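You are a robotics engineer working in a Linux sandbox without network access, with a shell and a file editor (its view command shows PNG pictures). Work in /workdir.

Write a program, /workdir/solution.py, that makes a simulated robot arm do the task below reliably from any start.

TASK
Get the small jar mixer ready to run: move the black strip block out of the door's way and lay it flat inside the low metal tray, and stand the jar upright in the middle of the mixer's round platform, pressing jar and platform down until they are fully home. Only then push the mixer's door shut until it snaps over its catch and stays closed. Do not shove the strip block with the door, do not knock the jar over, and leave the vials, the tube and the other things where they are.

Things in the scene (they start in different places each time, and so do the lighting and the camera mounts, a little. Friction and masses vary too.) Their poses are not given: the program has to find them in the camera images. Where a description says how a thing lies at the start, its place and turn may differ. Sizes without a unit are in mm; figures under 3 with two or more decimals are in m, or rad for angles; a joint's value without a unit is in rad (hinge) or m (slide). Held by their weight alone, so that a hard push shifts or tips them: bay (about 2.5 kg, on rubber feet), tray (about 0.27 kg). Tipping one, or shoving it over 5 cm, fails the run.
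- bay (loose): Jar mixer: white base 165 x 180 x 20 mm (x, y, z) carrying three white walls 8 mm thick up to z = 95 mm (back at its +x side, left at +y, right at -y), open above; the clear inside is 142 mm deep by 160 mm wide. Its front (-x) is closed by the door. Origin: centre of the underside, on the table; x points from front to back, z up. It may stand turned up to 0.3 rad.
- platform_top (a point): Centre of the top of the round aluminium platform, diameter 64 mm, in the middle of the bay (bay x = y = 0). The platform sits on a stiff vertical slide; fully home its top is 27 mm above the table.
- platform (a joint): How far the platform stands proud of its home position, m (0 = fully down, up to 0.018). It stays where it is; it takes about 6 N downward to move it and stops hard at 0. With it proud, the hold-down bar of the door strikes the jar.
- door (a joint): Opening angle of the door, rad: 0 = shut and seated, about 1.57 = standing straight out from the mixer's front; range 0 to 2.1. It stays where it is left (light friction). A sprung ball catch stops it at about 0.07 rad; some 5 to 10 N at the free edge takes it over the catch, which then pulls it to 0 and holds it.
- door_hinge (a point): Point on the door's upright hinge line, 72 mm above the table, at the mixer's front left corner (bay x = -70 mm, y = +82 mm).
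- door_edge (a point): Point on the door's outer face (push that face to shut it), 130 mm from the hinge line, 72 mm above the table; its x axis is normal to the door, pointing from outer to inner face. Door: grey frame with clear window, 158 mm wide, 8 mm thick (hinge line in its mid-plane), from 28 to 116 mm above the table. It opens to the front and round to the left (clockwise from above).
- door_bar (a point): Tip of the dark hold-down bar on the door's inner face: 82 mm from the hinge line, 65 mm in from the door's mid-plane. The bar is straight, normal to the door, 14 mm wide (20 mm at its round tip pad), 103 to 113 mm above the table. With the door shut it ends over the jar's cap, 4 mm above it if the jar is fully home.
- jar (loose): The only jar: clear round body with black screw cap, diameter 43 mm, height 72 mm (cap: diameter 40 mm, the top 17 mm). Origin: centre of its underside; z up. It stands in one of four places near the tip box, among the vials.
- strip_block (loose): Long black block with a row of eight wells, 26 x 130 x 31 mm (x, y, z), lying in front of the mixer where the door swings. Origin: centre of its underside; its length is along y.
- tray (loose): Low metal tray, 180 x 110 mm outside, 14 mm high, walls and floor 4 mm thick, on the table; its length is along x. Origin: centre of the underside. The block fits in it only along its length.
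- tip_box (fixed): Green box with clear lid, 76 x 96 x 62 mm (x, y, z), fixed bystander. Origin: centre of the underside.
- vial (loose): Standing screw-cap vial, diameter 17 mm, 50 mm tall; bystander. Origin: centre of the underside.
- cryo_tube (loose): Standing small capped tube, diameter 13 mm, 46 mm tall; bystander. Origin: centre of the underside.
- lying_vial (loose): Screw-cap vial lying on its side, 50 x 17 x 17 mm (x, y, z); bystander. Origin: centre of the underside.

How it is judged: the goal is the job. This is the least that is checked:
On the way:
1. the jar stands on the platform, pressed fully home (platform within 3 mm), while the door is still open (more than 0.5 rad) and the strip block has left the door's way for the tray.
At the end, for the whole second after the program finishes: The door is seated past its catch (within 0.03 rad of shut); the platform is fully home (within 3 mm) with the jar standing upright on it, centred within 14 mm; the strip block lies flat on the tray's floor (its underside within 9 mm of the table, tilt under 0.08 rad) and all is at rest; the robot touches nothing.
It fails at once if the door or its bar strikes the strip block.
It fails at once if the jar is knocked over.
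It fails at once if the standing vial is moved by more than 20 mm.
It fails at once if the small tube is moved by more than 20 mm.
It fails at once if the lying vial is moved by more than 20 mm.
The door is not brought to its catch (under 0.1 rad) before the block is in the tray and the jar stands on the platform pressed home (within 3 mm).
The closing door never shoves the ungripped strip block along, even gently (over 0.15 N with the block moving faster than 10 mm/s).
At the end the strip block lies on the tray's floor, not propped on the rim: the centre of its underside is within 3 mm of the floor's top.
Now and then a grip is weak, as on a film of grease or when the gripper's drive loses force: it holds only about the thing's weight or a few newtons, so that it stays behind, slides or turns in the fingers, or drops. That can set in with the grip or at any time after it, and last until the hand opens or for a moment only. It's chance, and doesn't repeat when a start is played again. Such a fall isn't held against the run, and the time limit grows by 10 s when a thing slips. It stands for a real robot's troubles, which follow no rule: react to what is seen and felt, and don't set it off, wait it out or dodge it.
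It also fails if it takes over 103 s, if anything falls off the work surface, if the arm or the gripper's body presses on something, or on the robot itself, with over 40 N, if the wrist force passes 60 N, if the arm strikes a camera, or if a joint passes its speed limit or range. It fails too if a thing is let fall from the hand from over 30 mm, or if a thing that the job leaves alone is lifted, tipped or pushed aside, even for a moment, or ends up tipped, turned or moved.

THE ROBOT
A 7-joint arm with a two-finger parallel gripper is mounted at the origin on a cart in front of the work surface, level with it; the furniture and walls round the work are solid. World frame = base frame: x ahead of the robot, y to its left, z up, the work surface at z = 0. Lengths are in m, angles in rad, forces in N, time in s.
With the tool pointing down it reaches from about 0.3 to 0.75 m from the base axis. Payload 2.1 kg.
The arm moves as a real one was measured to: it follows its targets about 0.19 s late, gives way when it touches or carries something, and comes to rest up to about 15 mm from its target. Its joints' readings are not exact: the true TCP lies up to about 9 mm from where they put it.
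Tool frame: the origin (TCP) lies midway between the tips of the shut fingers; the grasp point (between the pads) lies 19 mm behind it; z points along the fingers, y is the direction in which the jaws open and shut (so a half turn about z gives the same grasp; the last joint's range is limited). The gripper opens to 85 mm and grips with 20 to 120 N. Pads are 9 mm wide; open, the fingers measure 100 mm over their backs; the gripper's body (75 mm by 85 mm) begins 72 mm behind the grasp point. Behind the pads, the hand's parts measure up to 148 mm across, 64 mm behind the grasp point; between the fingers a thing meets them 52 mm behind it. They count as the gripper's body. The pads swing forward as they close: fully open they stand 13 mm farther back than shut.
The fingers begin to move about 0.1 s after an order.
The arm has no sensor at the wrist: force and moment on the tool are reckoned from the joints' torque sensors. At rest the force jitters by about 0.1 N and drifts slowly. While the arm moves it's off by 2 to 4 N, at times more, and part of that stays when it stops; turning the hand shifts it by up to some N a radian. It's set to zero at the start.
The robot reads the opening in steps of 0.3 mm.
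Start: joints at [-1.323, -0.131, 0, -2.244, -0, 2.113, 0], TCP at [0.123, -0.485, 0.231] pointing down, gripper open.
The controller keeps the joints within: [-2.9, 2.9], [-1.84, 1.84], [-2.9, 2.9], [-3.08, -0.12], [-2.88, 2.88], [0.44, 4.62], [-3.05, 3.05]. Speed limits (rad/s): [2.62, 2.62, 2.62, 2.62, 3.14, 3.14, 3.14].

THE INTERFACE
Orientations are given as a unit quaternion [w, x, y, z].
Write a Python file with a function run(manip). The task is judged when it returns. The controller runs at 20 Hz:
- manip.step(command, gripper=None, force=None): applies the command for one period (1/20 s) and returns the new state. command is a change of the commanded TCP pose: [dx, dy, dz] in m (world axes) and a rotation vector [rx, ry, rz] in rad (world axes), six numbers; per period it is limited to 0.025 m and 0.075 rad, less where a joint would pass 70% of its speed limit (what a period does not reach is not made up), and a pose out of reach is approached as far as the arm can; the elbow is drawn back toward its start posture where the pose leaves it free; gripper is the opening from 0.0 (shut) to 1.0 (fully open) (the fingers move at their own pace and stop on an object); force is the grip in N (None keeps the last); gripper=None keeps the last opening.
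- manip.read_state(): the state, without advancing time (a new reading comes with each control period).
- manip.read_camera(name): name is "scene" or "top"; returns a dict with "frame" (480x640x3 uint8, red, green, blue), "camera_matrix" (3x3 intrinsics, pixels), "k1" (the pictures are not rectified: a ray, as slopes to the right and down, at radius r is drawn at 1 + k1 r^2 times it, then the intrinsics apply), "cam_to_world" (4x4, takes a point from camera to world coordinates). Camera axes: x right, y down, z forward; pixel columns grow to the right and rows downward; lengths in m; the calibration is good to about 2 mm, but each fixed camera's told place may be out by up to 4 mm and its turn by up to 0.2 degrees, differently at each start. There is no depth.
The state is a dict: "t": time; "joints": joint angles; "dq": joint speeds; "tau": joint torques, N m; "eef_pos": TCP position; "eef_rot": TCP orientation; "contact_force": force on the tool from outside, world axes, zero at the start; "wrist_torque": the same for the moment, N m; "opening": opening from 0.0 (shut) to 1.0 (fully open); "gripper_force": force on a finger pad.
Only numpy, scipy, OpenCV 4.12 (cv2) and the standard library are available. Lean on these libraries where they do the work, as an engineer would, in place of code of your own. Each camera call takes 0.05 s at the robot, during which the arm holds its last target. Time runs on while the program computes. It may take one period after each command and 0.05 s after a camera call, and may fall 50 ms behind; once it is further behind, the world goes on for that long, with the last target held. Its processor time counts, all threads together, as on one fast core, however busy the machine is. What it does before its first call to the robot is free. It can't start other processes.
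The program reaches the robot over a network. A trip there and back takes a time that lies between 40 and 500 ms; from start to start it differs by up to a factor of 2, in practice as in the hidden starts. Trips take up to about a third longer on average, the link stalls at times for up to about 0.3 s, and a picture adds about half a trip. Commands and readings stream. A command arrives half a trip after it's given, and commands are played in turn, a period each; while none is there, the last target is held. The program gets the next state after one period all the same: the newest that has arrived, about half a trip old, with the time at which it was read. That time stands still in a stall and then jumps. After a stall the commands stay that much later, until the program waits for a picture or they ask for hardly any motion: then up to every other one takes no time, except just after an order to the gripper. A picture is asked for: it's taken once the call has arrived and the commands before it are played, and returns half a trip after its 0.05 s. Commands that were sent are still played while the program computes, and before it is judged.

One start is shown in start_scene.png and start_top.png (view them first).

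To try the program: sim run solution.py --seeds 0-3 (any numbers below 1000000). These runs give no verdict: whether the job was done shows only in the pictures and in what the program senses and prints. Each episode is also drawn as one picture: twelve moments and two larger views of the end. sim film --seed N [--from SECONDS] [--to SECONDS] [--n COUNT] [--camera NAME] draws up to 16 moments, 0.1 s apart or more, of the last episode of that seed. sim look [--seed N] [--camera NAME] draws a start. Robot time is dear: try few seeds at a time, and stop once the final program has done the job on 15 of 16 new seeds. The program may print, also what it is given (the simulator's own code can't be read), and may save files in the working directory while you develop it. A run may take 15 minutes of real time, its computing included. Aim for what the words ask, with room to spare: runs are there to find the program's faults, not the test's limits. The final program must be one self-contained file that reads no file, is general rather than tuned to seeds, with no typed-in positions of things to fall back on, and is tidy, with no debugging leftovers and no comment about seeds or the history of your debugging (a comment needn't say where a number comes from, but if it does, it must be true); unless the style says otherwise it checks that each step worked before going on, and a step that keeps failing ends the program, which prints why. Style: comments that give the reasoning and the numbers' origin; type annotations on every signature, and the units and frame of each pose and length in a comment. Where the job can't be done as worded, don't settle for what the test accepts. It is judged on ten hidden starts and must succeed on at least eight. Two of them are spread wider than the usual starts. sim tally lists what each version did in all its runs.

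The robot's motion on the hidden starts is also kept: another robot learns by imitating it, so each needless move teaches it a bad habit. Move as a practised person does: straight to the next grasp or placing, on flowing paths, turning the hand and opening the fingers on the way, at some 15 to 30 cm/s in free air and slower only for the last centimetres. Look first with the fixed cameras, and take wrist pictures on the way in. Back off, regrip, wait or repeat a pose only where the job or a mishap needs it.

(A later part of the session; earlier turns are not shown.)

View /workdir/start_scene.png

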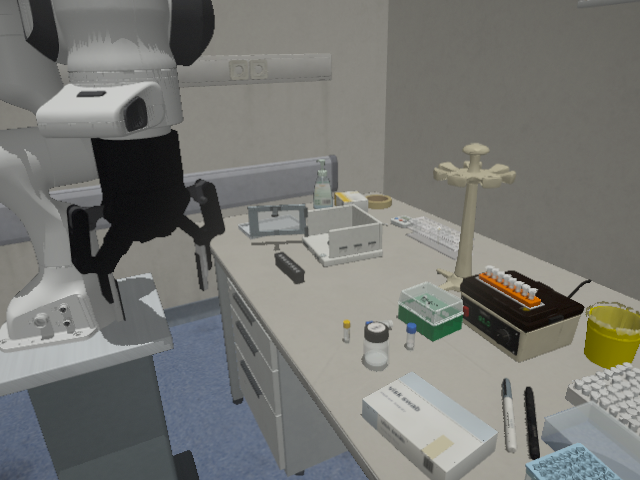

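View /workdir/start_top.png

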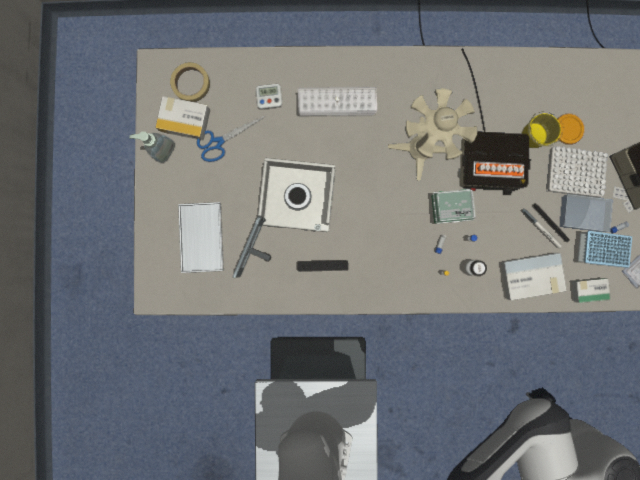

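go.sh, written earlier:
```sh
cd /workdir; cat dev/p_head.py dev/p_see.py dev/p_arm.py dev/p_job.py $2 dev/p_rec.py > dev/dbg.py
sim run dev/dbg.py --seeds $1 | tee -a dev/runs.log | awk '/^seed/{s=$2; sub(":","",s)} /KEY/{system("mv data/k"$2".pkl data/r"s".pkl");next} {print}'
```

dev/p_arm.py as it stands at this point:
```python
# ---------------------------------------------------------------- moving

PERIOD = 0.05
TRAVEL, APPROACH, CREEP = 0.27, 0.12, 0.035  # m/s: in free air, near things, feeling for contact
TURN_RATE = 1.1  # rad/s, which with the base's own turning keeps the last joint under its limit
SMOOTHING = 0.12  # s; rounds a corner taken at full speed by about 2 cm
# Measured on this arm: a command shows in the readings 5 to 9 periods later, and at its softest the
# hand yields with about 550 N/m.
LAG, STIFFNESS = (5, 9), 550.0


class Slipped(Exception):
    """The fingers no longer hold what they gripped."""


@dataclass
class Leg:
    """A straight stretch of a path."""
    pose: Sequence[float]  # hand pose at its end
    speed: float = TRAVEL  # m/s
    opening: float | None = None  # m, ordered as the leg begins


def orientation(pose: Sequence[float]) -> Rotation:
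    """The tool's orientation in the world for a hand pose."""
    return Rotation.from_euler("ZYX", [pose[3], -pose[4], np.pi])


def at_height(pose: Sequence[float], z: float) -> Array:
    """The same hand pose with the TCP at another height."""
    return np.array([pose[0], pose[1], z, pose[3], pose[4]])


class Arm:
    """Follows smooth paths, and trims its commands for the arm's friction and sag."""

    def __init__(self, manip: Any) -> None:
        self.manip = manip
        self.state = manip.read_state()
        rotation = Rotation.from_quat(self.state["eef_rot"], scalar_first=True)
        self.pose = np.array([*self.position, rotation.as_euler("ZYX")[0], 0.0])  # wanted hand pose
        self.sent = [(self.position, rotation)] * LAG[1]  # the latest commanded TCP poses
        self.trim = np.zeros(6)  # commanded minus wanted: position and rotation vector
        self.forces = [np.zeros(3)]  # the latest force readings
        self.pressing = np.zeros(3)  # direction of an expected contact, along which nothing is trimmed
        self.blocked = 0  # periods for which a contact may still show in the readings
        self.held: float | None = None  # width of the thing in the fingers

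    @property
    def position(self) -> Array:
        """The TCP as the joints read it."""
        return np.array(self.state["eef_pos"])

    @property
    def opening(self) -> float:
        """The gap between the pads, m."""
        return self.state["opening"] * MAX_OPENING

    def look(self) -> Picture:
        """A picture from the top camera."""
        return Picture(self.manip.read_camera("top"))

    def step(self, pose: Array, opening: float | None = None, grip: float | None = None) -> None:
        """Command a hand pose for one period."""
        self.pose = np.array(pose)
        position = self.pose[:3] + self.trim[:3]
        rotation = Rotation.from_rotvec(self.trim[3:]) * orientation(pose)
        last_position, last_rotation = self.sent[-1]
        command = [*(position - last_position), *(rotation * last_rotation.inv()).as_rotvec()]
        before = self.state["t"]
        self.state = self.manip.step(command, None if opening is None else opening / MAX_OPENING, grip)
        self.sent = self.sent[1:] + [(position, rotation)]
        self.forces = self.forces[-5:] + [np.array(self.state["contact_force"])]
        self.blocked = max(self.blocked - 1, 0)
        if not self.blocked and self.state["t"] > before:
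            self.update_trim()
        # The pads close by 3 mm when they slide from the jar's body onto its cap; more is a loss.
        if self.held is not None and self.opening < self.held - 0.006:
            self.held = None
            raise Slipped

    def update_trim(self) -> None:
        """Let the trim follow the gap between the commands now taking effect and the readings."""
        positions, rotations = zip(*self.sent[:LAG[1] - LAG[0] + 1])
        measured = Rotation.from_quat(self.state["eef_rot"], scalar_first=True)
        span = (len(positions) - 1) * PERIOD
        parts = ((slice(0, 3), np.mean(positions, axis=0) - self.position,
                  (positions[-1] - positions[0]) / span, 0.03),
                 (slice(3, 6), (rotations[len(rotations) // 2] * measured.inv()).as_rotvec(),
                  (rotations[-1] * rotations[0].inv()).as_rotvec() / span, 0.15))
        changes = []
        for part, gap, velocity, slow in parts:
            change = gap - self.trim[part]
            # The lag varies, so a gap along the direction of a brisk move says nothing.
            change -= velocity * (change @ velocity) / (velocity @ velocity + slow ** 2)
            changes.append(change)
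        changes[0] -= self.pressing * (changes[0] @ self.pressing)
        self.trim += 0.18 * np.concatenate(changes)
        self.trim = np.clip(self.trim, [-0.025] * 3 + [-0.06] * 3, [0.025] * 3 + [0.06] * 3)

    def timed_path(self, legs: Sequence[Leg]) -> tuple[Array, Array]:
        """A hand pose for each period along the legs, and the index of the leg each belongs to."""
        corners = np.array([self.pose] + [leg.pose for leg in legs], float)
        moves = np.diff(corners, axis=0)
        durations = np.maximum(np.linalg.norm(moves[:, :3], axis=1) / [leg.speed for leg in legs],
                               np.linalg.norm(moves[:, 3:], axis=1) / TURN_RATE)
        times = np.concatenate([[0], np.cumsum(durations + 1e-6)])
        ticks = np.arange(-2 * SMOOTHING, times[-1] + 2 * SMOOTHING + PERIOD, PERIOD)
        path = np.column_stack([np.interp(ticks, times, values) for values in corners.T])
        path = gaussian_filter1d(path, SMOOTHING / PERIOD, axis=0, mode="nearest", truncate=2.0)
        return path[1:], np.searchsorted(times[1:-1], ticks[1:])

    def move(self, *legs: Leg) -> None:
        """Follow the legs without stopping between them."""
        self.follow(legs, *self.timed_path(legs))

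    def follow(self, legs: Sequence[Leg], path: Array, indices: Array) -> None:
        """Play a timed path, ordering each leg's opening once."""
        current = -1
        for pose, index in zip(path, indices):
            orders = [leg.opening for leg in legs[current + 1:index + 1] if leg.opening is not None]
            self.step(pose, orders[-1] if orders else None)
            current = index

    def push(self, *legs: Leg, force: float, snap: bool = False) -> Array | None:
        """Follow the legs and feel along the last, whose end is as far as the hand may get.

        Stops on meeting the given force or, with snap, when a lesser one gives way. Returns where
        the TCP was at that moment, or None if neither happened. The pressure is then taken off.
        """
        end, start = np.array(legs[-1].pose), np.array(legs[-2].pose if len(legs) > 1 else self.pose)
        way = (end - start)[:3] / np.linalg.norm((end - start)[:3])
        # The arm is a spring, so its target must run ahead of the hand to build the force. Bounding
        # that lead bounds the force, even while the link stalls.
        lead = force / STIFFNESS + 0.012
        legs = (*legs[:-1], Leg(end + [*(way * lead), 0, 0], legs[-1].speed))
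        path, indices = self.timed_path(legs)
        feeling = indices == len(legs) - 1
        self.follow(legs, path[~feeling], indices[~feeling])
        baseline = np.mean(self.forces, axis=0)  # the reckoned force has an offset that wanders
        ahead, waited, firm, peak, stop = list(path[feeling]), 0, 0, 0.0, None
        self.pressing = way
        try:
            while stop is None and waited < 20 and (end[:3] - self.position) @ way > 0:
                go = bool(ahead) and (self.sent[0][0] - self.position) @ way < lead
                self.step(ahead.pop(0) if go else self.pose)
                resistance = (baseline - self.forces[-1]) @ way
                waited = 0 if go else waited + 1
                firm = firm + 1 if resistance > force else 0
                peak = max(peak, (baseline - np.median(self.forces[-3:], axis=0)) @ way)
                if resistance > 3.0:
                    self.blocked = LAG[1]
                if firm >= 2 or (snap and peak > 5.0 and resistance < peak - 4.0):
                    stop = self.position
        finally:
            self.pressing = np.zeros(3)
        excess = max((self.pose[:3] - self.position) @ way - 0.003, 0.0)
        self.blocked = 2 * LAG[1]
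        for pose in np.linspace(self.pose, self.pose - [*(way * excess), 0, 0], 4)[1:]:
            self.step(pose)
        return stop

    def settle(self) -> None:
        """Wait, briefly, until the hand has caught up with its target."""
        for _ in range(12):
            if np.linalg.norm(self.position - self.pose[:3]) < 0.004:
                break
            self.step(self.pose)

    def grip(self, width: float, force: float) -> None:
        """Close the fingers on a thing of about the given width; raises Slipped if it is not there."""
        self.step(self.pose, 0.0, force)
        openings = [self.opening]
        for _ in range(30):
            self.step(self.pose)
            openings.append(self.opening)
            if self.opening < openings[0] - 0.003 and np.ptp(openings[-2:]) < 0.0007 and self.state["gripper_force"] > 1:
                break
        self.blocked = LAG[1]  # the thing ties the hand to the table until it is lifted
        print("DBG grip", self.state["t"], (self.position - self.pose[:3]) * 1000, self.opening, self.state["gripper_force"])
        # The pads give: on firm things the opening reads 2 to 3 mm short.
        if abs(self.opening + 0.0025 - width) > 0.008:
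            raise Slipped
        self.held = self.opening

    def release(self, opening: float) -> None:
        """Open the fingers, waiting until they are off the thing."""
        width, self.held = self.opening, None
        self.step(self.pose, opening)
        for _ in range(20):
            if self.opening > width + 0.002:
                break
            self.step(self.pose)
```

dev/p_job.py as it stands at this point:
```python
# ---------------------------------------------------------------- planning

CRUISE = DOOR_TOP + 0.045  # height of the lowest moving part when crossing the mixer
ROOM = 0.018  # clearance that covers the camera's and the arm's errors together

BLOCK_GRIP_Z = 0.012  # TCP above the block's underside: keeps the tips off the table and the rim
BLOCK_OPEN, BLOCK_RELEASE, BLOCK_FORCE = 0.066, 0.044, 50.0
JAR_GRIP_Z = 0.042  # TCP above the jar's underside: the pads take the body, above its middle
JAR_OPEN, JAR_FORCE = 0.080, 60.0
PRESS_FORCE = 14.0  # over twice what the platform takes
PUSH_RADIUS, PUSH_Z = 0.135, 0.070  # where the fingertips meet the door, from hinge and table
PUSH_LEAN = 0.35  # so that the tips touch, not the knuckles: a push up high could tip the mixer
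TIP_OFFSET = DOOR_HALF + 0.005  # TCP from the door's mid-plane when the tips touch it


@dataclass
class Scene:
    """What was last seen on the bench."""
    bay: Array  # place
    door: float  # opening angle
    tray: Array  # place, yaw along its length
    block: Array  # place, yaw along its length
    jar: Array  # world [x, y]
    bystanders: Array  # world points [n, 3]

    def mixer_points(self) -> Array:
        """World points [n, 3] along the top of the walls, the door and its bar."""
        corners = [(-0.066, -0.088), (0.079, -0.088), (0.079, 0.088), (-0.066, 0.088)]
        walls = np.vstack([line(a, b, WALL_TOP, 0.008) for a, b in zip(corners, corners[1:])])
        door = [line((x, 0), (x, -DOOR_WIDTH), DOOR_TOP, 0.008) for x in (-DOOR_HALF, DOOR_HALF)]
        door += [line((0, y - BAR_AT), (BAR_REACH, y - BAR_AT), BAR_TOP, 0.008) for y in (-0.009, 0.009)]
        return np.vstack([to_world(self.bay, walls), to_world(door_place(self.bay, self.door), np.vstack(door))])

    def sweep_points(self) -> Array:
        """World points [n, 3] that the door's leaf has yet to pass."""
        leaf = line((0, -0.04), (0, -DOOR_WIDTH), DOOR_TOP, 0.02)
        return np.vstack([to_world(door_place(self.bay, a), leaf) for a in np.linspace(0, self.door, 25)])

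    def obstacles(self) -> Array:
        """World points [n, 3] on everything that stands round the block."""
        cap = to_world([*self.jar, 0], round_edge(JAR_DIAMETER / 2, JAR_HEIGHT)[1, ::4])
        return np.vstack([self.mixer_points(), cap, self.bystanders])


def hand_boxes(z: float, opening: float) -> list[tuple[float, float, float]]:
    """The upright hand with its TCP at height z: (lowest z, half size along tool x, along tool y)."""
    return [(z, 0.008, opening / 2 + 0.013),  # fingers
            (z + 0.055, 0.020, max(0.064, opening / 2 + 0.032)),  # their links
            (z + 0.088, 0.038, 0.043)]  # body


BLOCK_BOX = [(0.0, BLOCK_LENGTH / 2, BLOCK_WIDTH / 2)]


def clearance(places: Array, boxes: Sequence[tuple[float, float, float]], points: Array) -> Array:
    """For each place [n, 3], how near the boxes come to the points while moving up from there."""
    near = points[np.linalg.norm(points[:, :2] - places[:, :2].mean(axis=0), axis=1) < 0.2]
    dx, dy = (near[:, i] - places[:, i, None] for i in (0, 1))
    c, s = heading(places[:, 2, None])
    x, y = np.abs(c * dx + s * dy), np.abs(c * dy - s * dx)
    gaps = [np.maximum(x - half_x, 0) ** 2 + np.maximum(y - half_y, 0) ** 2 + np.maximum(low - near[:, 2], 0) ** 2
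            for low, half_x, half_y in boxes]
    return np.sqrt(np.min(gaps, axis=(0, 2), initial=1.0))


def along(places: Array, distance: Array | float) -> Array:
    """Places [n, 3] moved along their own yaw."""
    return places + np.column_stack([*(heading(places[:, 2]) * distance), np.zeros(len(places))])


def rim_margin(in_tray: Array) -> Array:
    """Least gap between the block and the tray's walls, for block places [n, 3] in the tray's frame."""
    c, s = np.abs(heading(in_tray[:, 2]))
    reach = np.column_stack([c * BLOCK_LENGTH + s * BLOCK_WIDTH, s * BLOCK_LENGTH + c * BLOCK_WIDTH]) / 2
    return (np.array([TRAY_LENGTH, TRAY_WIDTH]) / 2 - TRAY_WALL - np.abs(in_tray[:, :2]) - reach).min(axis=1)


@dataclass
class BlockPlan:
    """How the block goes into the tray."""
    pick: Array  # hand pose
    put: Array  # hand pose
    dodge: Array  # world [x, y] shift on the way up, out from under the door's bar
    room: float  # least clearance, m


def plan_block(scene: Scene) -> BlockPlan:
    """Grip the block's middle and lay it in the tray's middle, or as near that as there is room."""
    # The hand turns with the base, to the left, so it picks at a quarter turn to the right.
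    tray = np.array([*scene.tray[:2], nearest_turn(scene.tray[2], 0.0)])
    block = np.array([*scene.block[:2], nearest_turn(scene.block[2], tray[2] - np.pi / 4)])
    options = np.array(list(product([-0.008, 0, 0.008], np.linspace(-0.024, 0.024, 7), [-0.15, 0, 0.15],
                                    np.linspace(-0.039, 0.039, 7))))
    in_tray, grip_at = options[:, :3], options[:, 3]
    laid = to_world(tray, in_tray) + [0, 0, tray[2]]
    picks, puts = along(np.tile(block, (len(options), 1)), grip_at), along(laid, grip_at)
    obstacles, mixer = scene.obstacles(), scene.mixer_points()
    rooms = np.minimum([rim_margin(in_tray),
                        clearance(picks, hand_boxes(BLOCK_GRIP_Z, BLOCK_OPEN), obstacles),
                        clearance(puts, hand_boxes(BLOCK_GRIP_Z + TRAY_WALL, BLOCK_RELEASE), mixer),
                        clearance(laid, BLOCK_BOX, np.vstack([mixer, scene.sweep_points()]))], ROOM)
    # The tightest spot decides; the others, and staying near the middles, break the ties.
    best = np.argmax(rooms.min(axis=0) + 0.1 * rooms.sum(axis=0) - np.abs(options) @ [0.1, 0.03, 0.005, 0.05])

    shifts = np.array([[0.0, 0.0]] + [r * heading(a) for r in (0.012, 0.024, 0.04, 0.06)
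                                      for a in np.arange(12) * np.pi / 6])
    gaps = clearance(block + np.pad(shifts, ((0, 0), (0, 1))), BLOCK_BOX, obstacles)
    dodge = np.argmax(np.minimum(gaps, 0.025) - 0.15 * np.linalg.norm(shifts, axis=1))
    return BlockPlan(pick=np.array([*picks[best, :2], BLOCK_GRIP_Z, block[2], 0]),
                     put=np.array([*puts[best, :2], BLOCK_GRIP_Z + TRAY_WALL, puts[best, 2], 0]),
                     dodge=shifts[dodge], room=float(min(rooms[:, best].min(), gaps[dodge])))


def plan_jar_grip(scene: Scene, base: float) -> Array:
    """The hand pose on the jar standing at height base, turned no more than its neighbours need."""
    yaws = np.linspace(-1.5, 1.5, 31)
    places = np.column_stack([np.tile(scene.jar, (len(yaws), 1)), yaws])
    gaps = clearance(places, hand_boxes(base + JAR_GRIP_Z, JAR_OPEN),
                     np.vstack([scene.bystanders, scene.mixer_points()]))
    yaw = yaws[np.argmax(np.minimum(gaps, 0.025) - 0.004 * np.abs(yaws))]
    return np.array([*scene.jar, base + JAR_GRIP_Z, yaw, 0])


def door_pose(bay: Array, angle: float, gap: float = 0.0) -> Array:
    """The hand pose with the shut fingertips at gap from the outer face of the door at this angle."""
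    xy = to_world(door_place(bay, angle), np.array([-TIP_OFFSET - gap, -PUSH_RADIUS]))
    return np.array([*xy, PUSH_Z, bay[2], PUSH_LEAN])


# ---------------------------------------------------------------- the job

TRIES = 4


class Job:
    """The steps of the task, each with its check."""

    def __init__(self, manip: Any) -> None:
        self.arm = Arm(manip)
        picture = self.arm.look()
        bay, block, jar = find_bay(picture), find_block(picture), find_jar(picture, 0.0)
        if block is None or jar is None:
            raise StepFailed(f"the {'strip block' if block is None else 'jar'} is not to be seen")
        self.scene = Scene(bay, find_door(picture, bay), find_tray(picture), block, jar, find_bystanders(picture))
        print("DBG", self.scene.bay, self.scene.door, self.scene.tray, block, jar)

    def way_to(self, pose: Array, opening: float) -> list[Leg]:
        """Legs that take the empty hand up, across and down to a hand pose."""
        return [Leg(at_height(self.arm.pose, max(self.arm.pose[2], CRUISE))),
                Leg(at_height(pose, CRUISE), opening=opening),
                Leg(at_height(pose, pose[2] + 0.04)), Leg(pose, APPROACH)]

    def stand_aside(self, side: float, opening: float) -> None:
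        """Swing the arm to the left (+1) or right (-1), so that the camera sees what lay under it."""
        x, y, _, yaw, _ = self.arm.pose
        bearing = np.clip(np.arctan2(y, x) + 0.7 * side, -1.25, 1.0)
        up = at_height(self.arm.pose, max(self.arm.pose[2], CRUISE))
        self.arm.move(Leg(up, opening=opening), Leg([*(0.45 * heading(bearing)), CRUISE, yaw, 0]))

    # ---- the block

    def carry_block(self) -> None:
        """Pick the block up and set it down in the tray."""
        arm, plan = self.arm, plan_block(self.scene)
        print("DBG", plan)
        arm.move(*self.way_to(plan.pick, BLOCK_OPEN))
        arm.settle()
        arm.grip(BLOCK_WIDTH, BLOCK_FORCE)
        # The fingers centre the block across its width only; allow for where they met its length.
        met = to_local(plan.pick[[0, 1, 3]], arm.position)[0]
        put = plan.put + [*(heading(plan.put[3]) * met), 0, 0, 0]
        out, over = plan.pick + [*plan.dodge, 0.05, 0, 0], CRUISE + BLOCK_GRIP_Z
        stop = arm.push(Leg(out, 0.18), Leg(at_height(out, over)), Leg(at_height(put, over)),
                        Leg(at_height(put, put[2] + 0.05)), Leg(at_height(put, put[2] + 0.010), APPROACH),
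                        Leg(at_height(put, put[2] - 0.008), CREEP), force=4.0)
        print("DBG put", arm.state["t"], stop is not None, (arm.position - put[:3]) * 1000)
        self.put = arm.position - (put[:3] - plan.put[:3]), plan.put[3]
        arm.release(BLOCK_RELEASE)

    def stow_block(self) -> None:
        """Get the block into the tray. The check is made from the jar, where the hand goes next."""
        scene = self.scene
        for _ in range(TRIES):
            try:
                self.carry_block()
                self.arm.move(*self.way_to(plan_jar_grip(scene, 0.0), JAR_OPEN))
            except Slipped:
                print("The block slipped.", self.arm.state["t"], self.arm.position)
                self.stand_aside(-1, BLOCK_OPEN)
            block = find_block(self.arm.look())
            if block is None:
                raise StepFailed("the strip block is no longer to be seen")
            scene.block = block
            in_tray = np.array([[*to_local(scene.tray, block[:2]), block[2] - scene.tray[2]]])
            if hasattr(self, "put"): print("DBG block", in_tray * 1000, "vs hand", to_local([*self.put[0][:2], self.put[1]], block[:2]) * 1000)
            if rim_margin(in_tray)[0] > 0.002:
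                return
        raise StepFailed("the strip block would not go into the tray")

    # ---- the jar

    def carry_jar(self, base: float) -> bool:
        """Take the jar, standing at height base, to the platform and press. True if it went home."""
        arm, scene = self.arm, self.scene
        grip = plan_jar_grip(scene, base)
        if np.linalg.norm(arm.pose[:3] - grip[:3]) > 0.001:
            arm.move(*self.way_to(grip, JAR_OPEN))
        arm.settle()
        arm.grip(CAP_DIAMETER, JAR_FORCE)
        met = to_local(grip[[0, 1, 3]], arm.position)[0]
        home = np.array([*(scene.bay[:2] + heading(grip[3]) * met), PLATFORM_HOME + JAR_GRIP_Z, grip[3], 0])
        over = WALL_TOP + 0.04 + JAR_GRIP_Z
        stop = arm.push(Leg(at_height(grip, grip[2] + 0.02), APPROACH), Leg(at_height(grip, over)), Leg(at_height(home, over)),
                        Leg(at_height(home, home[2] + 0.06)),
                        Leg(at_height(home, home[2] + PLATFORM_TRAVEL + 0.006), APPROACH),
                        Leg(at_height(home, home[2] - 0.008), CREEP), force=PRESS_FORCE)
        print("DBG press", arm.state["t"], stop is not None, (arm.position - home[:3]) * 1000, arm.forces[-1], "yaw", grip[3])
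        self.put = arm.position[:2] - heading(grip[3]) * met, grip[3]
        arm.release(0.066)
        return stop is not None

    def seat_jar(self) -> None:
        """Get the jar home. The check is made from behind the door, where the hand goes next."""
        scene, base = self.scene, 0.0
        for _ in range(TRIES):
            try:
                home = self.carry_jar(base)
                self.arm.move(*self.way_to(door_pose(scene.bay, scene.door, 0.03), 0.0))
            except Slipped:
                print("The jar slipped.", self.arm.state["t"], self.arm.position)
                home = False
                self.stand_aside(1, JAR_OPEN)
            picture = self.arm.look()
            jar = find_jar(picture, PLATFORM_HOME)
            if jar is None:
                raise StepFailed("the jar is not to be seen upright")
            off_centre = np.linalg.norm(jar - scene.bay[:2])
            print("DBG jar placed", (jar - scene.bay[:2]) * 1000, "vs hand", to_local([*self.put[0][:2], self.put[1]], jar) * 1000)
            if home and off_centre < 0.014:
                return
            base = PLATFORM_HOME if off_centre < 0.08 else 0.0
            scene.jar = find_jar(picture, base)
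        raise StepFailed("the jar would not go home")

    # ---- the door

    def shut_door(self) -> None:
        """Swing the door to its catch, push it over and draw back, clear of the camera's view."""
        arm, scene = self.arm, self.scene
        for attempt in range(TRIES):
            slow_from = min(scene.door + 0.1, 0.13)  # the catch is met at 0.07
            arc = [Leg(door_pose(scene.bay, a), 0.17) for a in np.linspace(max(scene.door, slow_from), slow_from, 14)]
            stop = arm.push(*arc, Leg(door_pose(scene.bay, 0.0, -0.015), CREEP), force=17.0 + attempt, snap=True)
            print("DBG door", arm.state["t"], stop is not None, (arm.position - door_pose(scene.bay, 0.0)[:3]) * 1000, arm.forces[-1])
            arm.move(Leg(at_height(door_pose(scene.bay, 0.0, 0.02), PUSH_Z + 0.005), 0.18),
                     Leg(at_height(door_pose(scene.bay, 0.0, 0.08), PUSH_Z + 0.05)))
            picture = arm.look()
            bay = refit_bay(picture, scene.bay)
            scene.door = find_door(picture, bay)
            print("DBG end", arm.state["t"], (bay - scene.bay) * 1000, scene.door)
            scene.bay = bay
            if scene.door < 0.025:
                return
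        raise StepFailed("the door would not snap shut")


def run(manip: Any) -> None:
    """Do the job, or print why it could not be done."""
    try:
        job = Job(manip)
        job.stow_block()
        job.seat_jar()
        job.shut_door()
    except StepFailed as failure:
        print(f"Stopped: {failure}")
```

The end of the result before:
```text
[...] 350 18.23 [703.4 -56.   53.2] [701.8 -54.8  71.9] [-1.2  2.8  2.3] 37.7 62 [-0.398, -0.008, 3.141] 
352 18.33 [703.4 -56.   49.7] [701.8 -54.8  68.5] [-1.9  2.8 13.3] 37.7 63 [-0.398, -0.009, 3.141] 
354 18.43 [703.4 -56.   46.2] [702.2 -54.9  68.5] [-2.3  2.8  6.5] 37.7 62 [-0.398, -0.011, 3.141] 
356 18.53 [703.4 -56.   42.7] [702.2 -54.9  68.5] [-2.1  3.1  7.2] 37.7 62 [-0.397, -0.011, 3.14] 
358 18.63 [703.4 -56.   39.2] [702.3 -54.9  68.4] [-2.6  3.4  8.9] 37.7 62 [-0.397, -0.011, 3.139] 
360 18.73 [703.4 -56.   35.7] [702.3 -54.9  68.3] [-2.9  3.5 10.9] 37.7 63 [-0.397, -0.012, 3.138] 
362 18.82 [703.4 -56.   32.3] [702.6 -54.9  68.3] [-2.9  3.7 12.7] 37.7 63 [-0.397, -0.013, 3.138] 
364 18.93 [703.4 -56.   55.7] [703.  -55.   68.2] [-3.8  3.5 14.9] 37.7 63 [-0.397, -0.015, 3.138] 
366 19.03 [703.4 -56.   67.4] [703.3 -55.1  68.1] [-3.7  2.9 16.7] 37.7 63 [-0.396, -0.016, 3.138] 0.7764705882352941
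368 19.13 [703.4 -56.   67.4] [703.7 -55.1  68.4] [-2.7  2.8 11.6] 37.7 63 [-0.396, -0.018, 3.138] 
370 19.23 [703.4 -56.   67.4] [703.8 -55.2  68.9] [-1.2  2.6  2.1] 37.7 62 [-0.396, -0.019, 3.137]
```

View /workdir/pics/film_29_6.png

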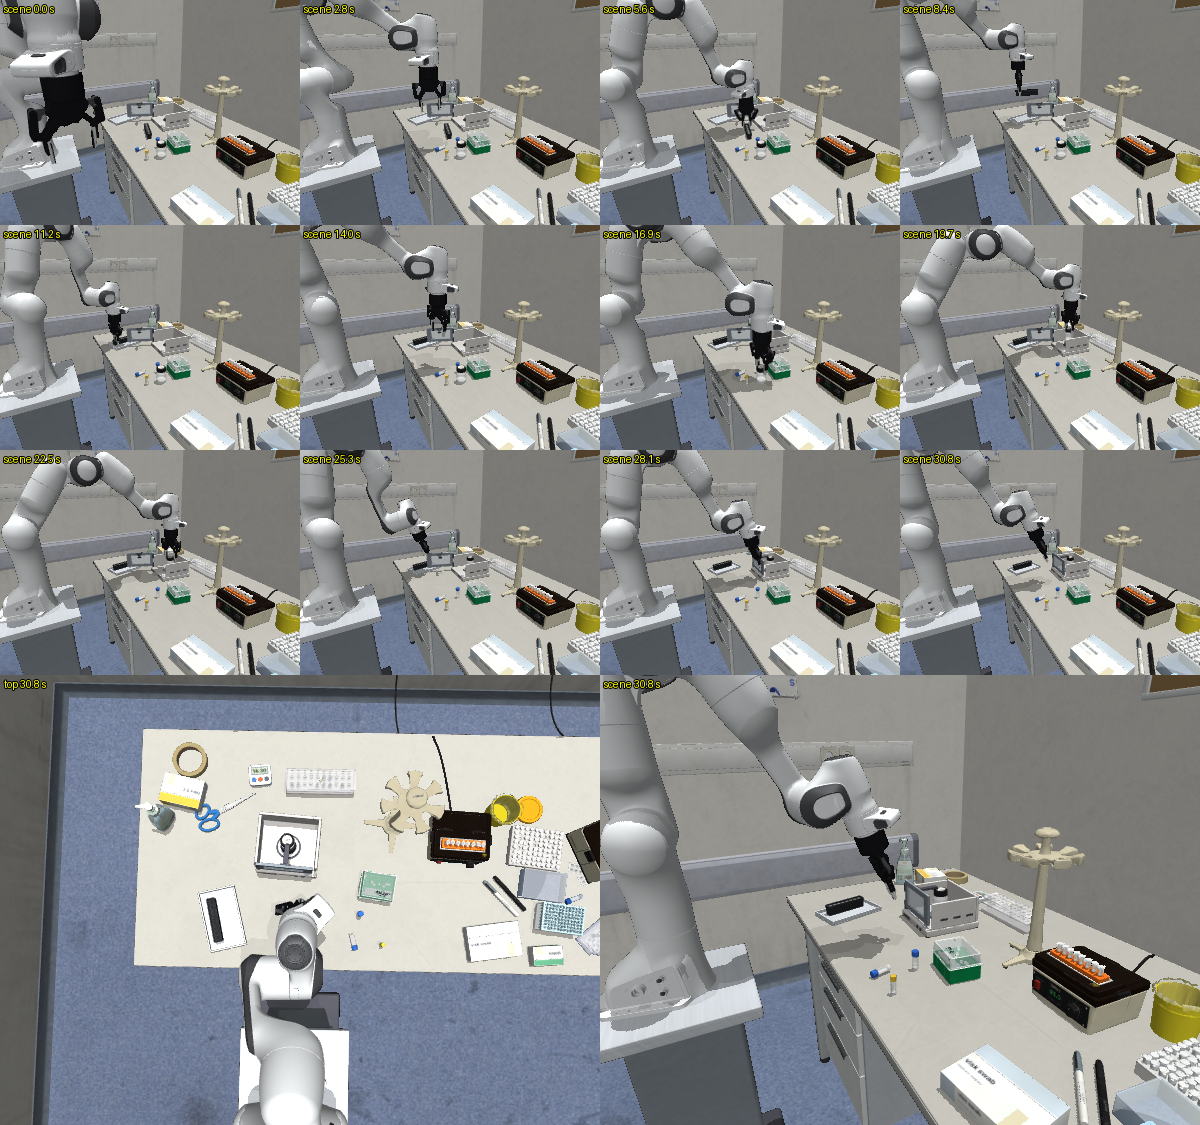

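```bash
cd /workdir; python3 - <<'E'
s=open("dev/p_arm.py").read()
a=s.index("        self.sent = [("); b=s.index("        self.forces = [np")
s=s[:a]+'''        self.sent = [self.position] * LAG[1]  # the latest commanded TCP positions
        self.sent_rotation = rotation
        self.trim = np.zeros(3)  # commanded minus wanted TCP position
'''+s[b:]
a=s.index("        self.pose = np.array(pose)"); b=s.index("    def timed_path")
s=s[:a]+'''        self.pose = np.array(pose)
        position, rotation = self.pose[:3] + self.trim, orientation(pose)
        command = [*(position - self.sent[-1]), *(rotation * self.sent_rotation.inv()).as_rotvec()]
        then, was = self.state["t"], self.position
        self.state = self.manip.step(command, None if opening is None else opening / MAX_OPENING, grip)
        self.sent, self.sent_rotation = self.sent[1:] + [position], rotation
        self.forces = self.forces[-5:] + [np.array(self.state["contact_force"])]
        self.blocked = max(self.blocked - 1, 0)
        if not self.blocked and self.state["t"] > then:
            self.update_trim((self.position - was) / (self.state["t"] - then))
        # The pads close by 3 mm when they slide from the jar's body onto its cap; more is a loss.
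        if self.held is not None and self.opening < self.held - 0.006:
            self.held = None
            raise Slipped

    def update_trim(self, velocity: Array) -> None:
        """Let the trim follow the gap between the commands now taking effect and the readings."""
        acting = np.array(self.sent[:LAG[1] - LAG[0] + 1])
        change = acting.mean(axis=0) - self.position - self.trim
        # The lag varies, so a gap along a move faster than some 2 cm/s says nothing.
        commanded = np.diff(acting, axis=0).mean(axis=0) / PERIOD
        motion = max(commanded, velocity, key=np.linalg.norm)
        change -= motion * (change @ motion) / (motion @ motion + 0.02 ** 2)
        change -= self.pressing * (change @ self.pressing)
        self.trim = np.clip(self.trim + 0.16 * change, -0.025, 0.025)

'''+s[b:]
s=s.replace("self.sent[0][0]","self.sent[0]")
s=s.replace("ahead, waited, firm, peak, stop = list(path[feeling]), 0, 0, 0.0, None","ahead, waited, firm, met, stop = list(path[feeling]), 0, 0, None, None")
s=s.replace('''                peak = max(peak, (baseline - np.median(self.forces[-3:], axis=0)) @ way)
''','''                if met is None and (baseline - np.median(self.forces[-3:], axis=0)) @ way > 5.0:
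                    met = self.position
''').replace("(snap and peak > 5.0 and resistance < peak - 4.0)","(met is not None and (self.position - met)[:2] @ way[:2] > give)")
s=s.replace("snap: bool = False","give: float = np.inf")
open("dev/p_arm.py","w").write(s)
s=open("dev/p_job.py").read()
s=s.replace('''            stop = arm.push(*arc, Leg(door_pose(scene.bay, 0.0, -0.015), CREEP), force=17.0 + attempt, snap=True)''','''            stop = arm.push(*arc, Leg(at_height(door_pose(scene.bay, 0.0, -0.012), PUSH_Z - 0.015), 0.028), force=22.0, give=0.0025)''')
s=s.replace("PUSH_RADIUS, PUSH_Z = 0.135, 0.070","PUSH_RADIUS, PUSH_Z = 0.140, 0.074")
open("dev/p_job.py","w").write(s)
E
cat > dev/vp.py <<'E'
import pickle,sys,cv2,numpy as np
ims=[]
for a in sys.argv[1:]:
    s,i=a.split(":"); n,k,d=pickle.load(open(f"data/r{s}.pkl","rb"))[1][int(i)]
    im=cv2.resize(d["frame"][120:330,140:520,::-1],None,fx=2.5,fy=2.5,interpolation=cv2.INTER_CUBIC);cv2.putText(im,a,(5,25),0,1,(0,0,255),2);ims.append(im)
if len(ims)%2: ims.append(ims[0]*0)
cv2.imwrite("m.png",np.vstack([np.hstack(ims[i:i+2]) for i in range(0,len(ims),2)]))
E
python3 dev/vp.py 9:-1 9:-2 5:-1 6:-2;  bash dev/go.sh 9-15
```

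View /workdir/m.png

```text
seed 9: ran (28.69 s, 0.33 s of it while the program computed)
  peaks (forces smoothed over 0.04 s; joint_speed as a share of its limit): {'wrist_N': 19.58, 'joint_speed': 0.57}
  printed:
    DBG [ 0.692 -0.051  0.163] 1.7794999999999999 [0.586 0.352 0.163] [ 0.538 -0.136  1.696] [ 0.441 -0.347]
    DBG BlockPlan(pick=array([ 0.538, -0.136,  0.012, -1.446,  0.   ]), put=array([0.586, 0.352, 0.016, 0.163, 0.   ]), dodge=array([0., 0.]), room=0.018)
    DBG grip 4.4167 [ 2.111 -2.319 -2.497] 0.023738290398126465 51.70791194017511
    DBG put 8.8833 True [ 4.706 -0.847 -2.763]
    DBG block [[ 14.067   5.063 -11.604]] vs hand [9.562 6.663]
    DBG grip 15.0417 [ 4.547 -2.229 -1.294] 0.03771750585480094 61.17986487430244
    DBG press 19.8917 True [ 6.348 -2.112 -2.744] [-2.907  1.605 17.112] yaw -0.3999999999999999
    DBG jar placed [7.652 6.648] vs hand [-2.21   8.576]
    DBG door 26.1917 True [-0.271 -0.021 -9.976] [-17.885   3.021  12.185]
    DBG end 27.0833 [2.052 0.293 9.233] 0.00275
seed 10: ran (29.79 s, 0.34 s of it while the program computed)
  peaks (forces smoothed over 0.04 s; joint_speed as a share of its limit): {'wrist_N': 21.95, 'joint_speed': 0.57}
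  printed:
    DBG [ 0.686 -0.032 -0.212] 1.7117499999999999 [0.454 0.261 0.122] [ 0.51  -0.055  1.63 ] [ 0.366 -0.286]
    DBG BlockPlan(pick=array([ 0.51 , -0.055,  0.012, -1.512,  0.   ]), put=array([0.454, 0.261, 0.016, 0.122, 0.   ]), dodge=array([0., 0.]), room=0.018)
    DBG grip 4.7083 [ 3.868 -0.539 -5.401] 0.024002049180327868 51.555201597948326
    DBG put 9.6583 True [ 6.602 -0.866 -6.323]
    DBG block [[10.583  5.111 -8.059]] vs hand [4.135 6.775]
    DBG grip 15.575 [ 5.937 -5.68  -2.348] 0.03798126463700234 62.0470322782694
    DBG press 20.3833 True [ 6.915 -2.175 -3.098] [-2.236 -3.    17.707] yaw 0.40000000000000013
    DBG jar placed [0.842 5.485] vs hand [-2.611  9.42 ]
    DBG door 27.2 True [ 7.27   1.706 -9.702] [-12.331   1.203  13.57 ]
    DBG end 28.1 [ 0.769 -0.188  1.921] 0.0055
seed 11: ran (28.58 s, 0.35 s of it while the program computed)
  peaks (forces smoothed over 0.04 s; joint_speed as a share of its limit): {'wrist_N': 31.6, 'joint_speed': 0.46}
  printed:
    DBG [ 0.642 -0.027 -0.276] 1.57425 [ 0.581  0.317 -0.113] [ 0.449 -0.056  1.357] [ 0.474 -0.19 ]
    DBG BlockPlan(pick=array([ 0.449, -0.056,  0.012, -1.784,  0.   ]), put=array([ 0.581,  0.317,  0.016, -0.113,  0.   ]), dodge=array([0., 0.]), room=0.018)
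    DBG grip 4.8083 [ 2.917 -1.679  0.651] 0.023738290398126465 50.18081902017002
    DBG put 9.0583 True [8.747 1.099 0.691]
    DBG block [[  -1.508    4.456 3139.826]] vs hand [-10.074   2.375]
    DBG grip 14.6917 [ 4.838 -0.988 -3.948] 0.03798126463700234 63.034215689796085
    DBG press 18.9417 True [ 7.324 -1.698 -5.124] [-1.021  0.442 19.145] yaw -0.3999999999999999
    DBG jar placed [ 7.464 -1.829] vs hand [ 0.18  -0.066]
    DBG door 25.9917 True [ 10.433  -1.567 -11.565] [-22.031   3.352  26.141]
    DBG end 26.95 [ 0.002  0.034 -0.707] 0.0095
seed 12: ran (30.3 s, 0.3 s of it while the program computed)
  peaks (forces smoothed over 0.04 s; joint_speed as a share of its limit): {'wrist_N': 18.94, 'joint_speed': 0.68}
  printed:
    DBG [ 0.657  0.108 -0.195] 1.64475 [ 0.474  0.401 -0.124] [0.477 0.062 1.595] [ 0.482 -0.35 ]
    DBG BlockPlan(pick=array([ 0.477,  0.062,  0.012, -1.547,  0.   ]), put=array([ 0.474,  0.401,  0.016, -0.124,  0.   ]), dodge=array([0., 0.]), room=0.018)
    DBG grip 5.0167 [ 4.358  2.923 -7.016] 0.024002049180327868 51.18222201235767
    DBG put 9.1583 True [ 8.519  2.479 -7.541]
    DBG block [[   9.777    9.394 3131.263]] vs hand [1.629 5.882]
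    DBG grip 15.6583 [ 6.16  -3.617 -2.519] 0.036662470725995315 59.24862323083395
    DBG press 20.8583 True [ 8.591 -1.219 -4.177] [-1.569  0.955 17.594] yaw 0.6000000000000001
    DBG jar placed [-1.504  2.732] vs hand [-6.101  8.961]
    DBG door 27.7167 True [  8.432   1.25  -11.595] [-17.17    1.891  14.49 ]
    DBG end 28.6667 [ 1.756 -0.244  8.667] 0.00525
seed 13: ran (28.99 s, 0.46 s of it while the program computed)
  peaks (forces smoothed over 0.04 s; joint_speed as a share of its limit): {'wrist_N': 21.66, 'joint_speed': 0.56}
  printed:
    DBG [ 0.651 -0.07  -0.145] 1.54225 [ 0.543  0.255 -0.015] [ 0.472 -0.131  1.711] [ 0.494 -0.417]
    DBG BlockPlan(pick=array([ 0.472, -0.131,  0.012, -1.431,  0.   ]), put=array([ 0.543,  0.255,  0.016, -0.015,  0.   ]), dodge=array([0., 0.]), room=0.018)
    DBG grip 4.3583 [ 1.988 -1.518  0.215] 0.023738290398126465 50.895762756845215
    DBG put 8.4667 True [ 3.235 -0.241 -0.105]
    DBG block [[   7.949    4.629 3131.968]] vs hand [4.71  4.821]
    DBG grip 14.675 [ 4.81  -2.341 -3.1  ] 0.036926229508196726 61.91445276541357
    DBG press 19.525 True [ 9.207 -5.016 -5.01 ] [ 3.324 -1.942 18.967] yaw 0.30000000000000004
    DBG jar placed [4.31 0.15] vs hand [-3.152  6.382]
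    DBG door 26.4167 True [  5.256   1.106 -12.042] [-11.743   1.793  11.998]
    DBG end 27.3167 [ 1.79  -0.392  6.225] 0.00575
seed 14: ran (27.07 s, 0.33 s of it while the program computed)
  peaks (forces smoothed over 0.04 s; joint_speed as a share of its limit): {'wrist_N': 25.95, 'joint_speed': 0.59}
  printed:
    DBG [0.713 0.086 0.218] 1.7729999999999997 [0.531 0.289 0.119] [ 0.565 -0.011  1.834] [ 0.515 -0.185]
    DBG BlockPlan(pick=array([ 0.565, -0.011,  0.012, -1.308,  0.   ]), put=array([0.531, 0.289, 0.016, 0.119, 0.   ]), dodge=array([0., 0.]), room=0.018)
    DBG grip 4.7833 [ 3.917 -2.17  -0.8  ] 0.023738290398126465 51.48362145409919
    DBG put 8.5333 True [ 1.613 -0.629 -1.261]
    DBG block [[  8.443   8.461 -11.651]] vs hand [6.916 9.277]
    DBG grip 13.125 [ 3.161  0.475 -0.178] 0.036926229508196726 60.41981729706549
    DBG press 17.675 True [ 5.074 -1.679 -0.327] [-1.94   0.793 15.856] yaw -0.3999999999999999
    DBG jar placed [8.712 5.694] vs hand [0.48  8.208]
    DBG door 24.5833 True [  4.695   4.597 -10.323] [-15.164  -0.56   14.412]
    DBG end 25.5333 [ 0.018  0.016 -0.388] -0.00275
seed 15: ran (30.09 s, 0.19 s of it while the program computed)
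  peaks (forces smoothed over 0.04 s; joint_speed as a share of its limit): {'wrist_N': 18.26, 'joint_speed': 0.67}
  printed:
    DBG [ 0.67   0.009 -0.269] 1.7434999999999998 [0.445 0.37  0.221] [ 0.488 -0.018  1.58 ] [ 0.473 -0.357]
    DBG BlockPlan(pick=array([ 0.488, -0.018,  0.012, -1.562,  0.   ]), put=array([0.445, 0.37 , 0.016, 0.221, 0.   ]), dodge=array([0., 0.]), room=0.018)
    DBG grip 4.525 [ 3.255 -1.374  0.13 ] 0.023738290398126465 51.10454572146409
    DBG put 9.075 True [ 5.89   2.311 -0.214]
    DBG block [[10.403  8.557 13.607]] vs hand [4.15  7.592]
    DBG grip 15.6 [ 3.773 -2.189 -6.053] 0.03798126463700234 62.077464992689784
    DBG press 20.55 True [ 6.07  -1.839 -6.557] [-5.643 -1.211 18.919] yaw 0.5
    DBG jar placed [-9.217  1.767] vs hand [-11.687  10.493]
    DBG door 27.45 True [  8.814   0.086 -10.76 ] [-13.433   2.792  11.008]
    DBG end 28.3833 [ 1.854 -0.457  7.709] 0.00825
seed 9 drawn, picture: /workdir/pics/film_36_9.png
seed 10 drawn, picture: /workdir/pics/film_36_10.png
seed 11 drawn, picture: /workdir/pics/film_36_11.png
seed 12 drawn, picture: /workdir/pics/film_36_12.png
seed 13 drawn, picture: /workdir/pics/film_36_13.png
seed 14 drawn, picture: /workdir/pics/film_36_14.png
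seed 15 drawn, picture: /workdir/pics/film_36_15.png
7 run
```

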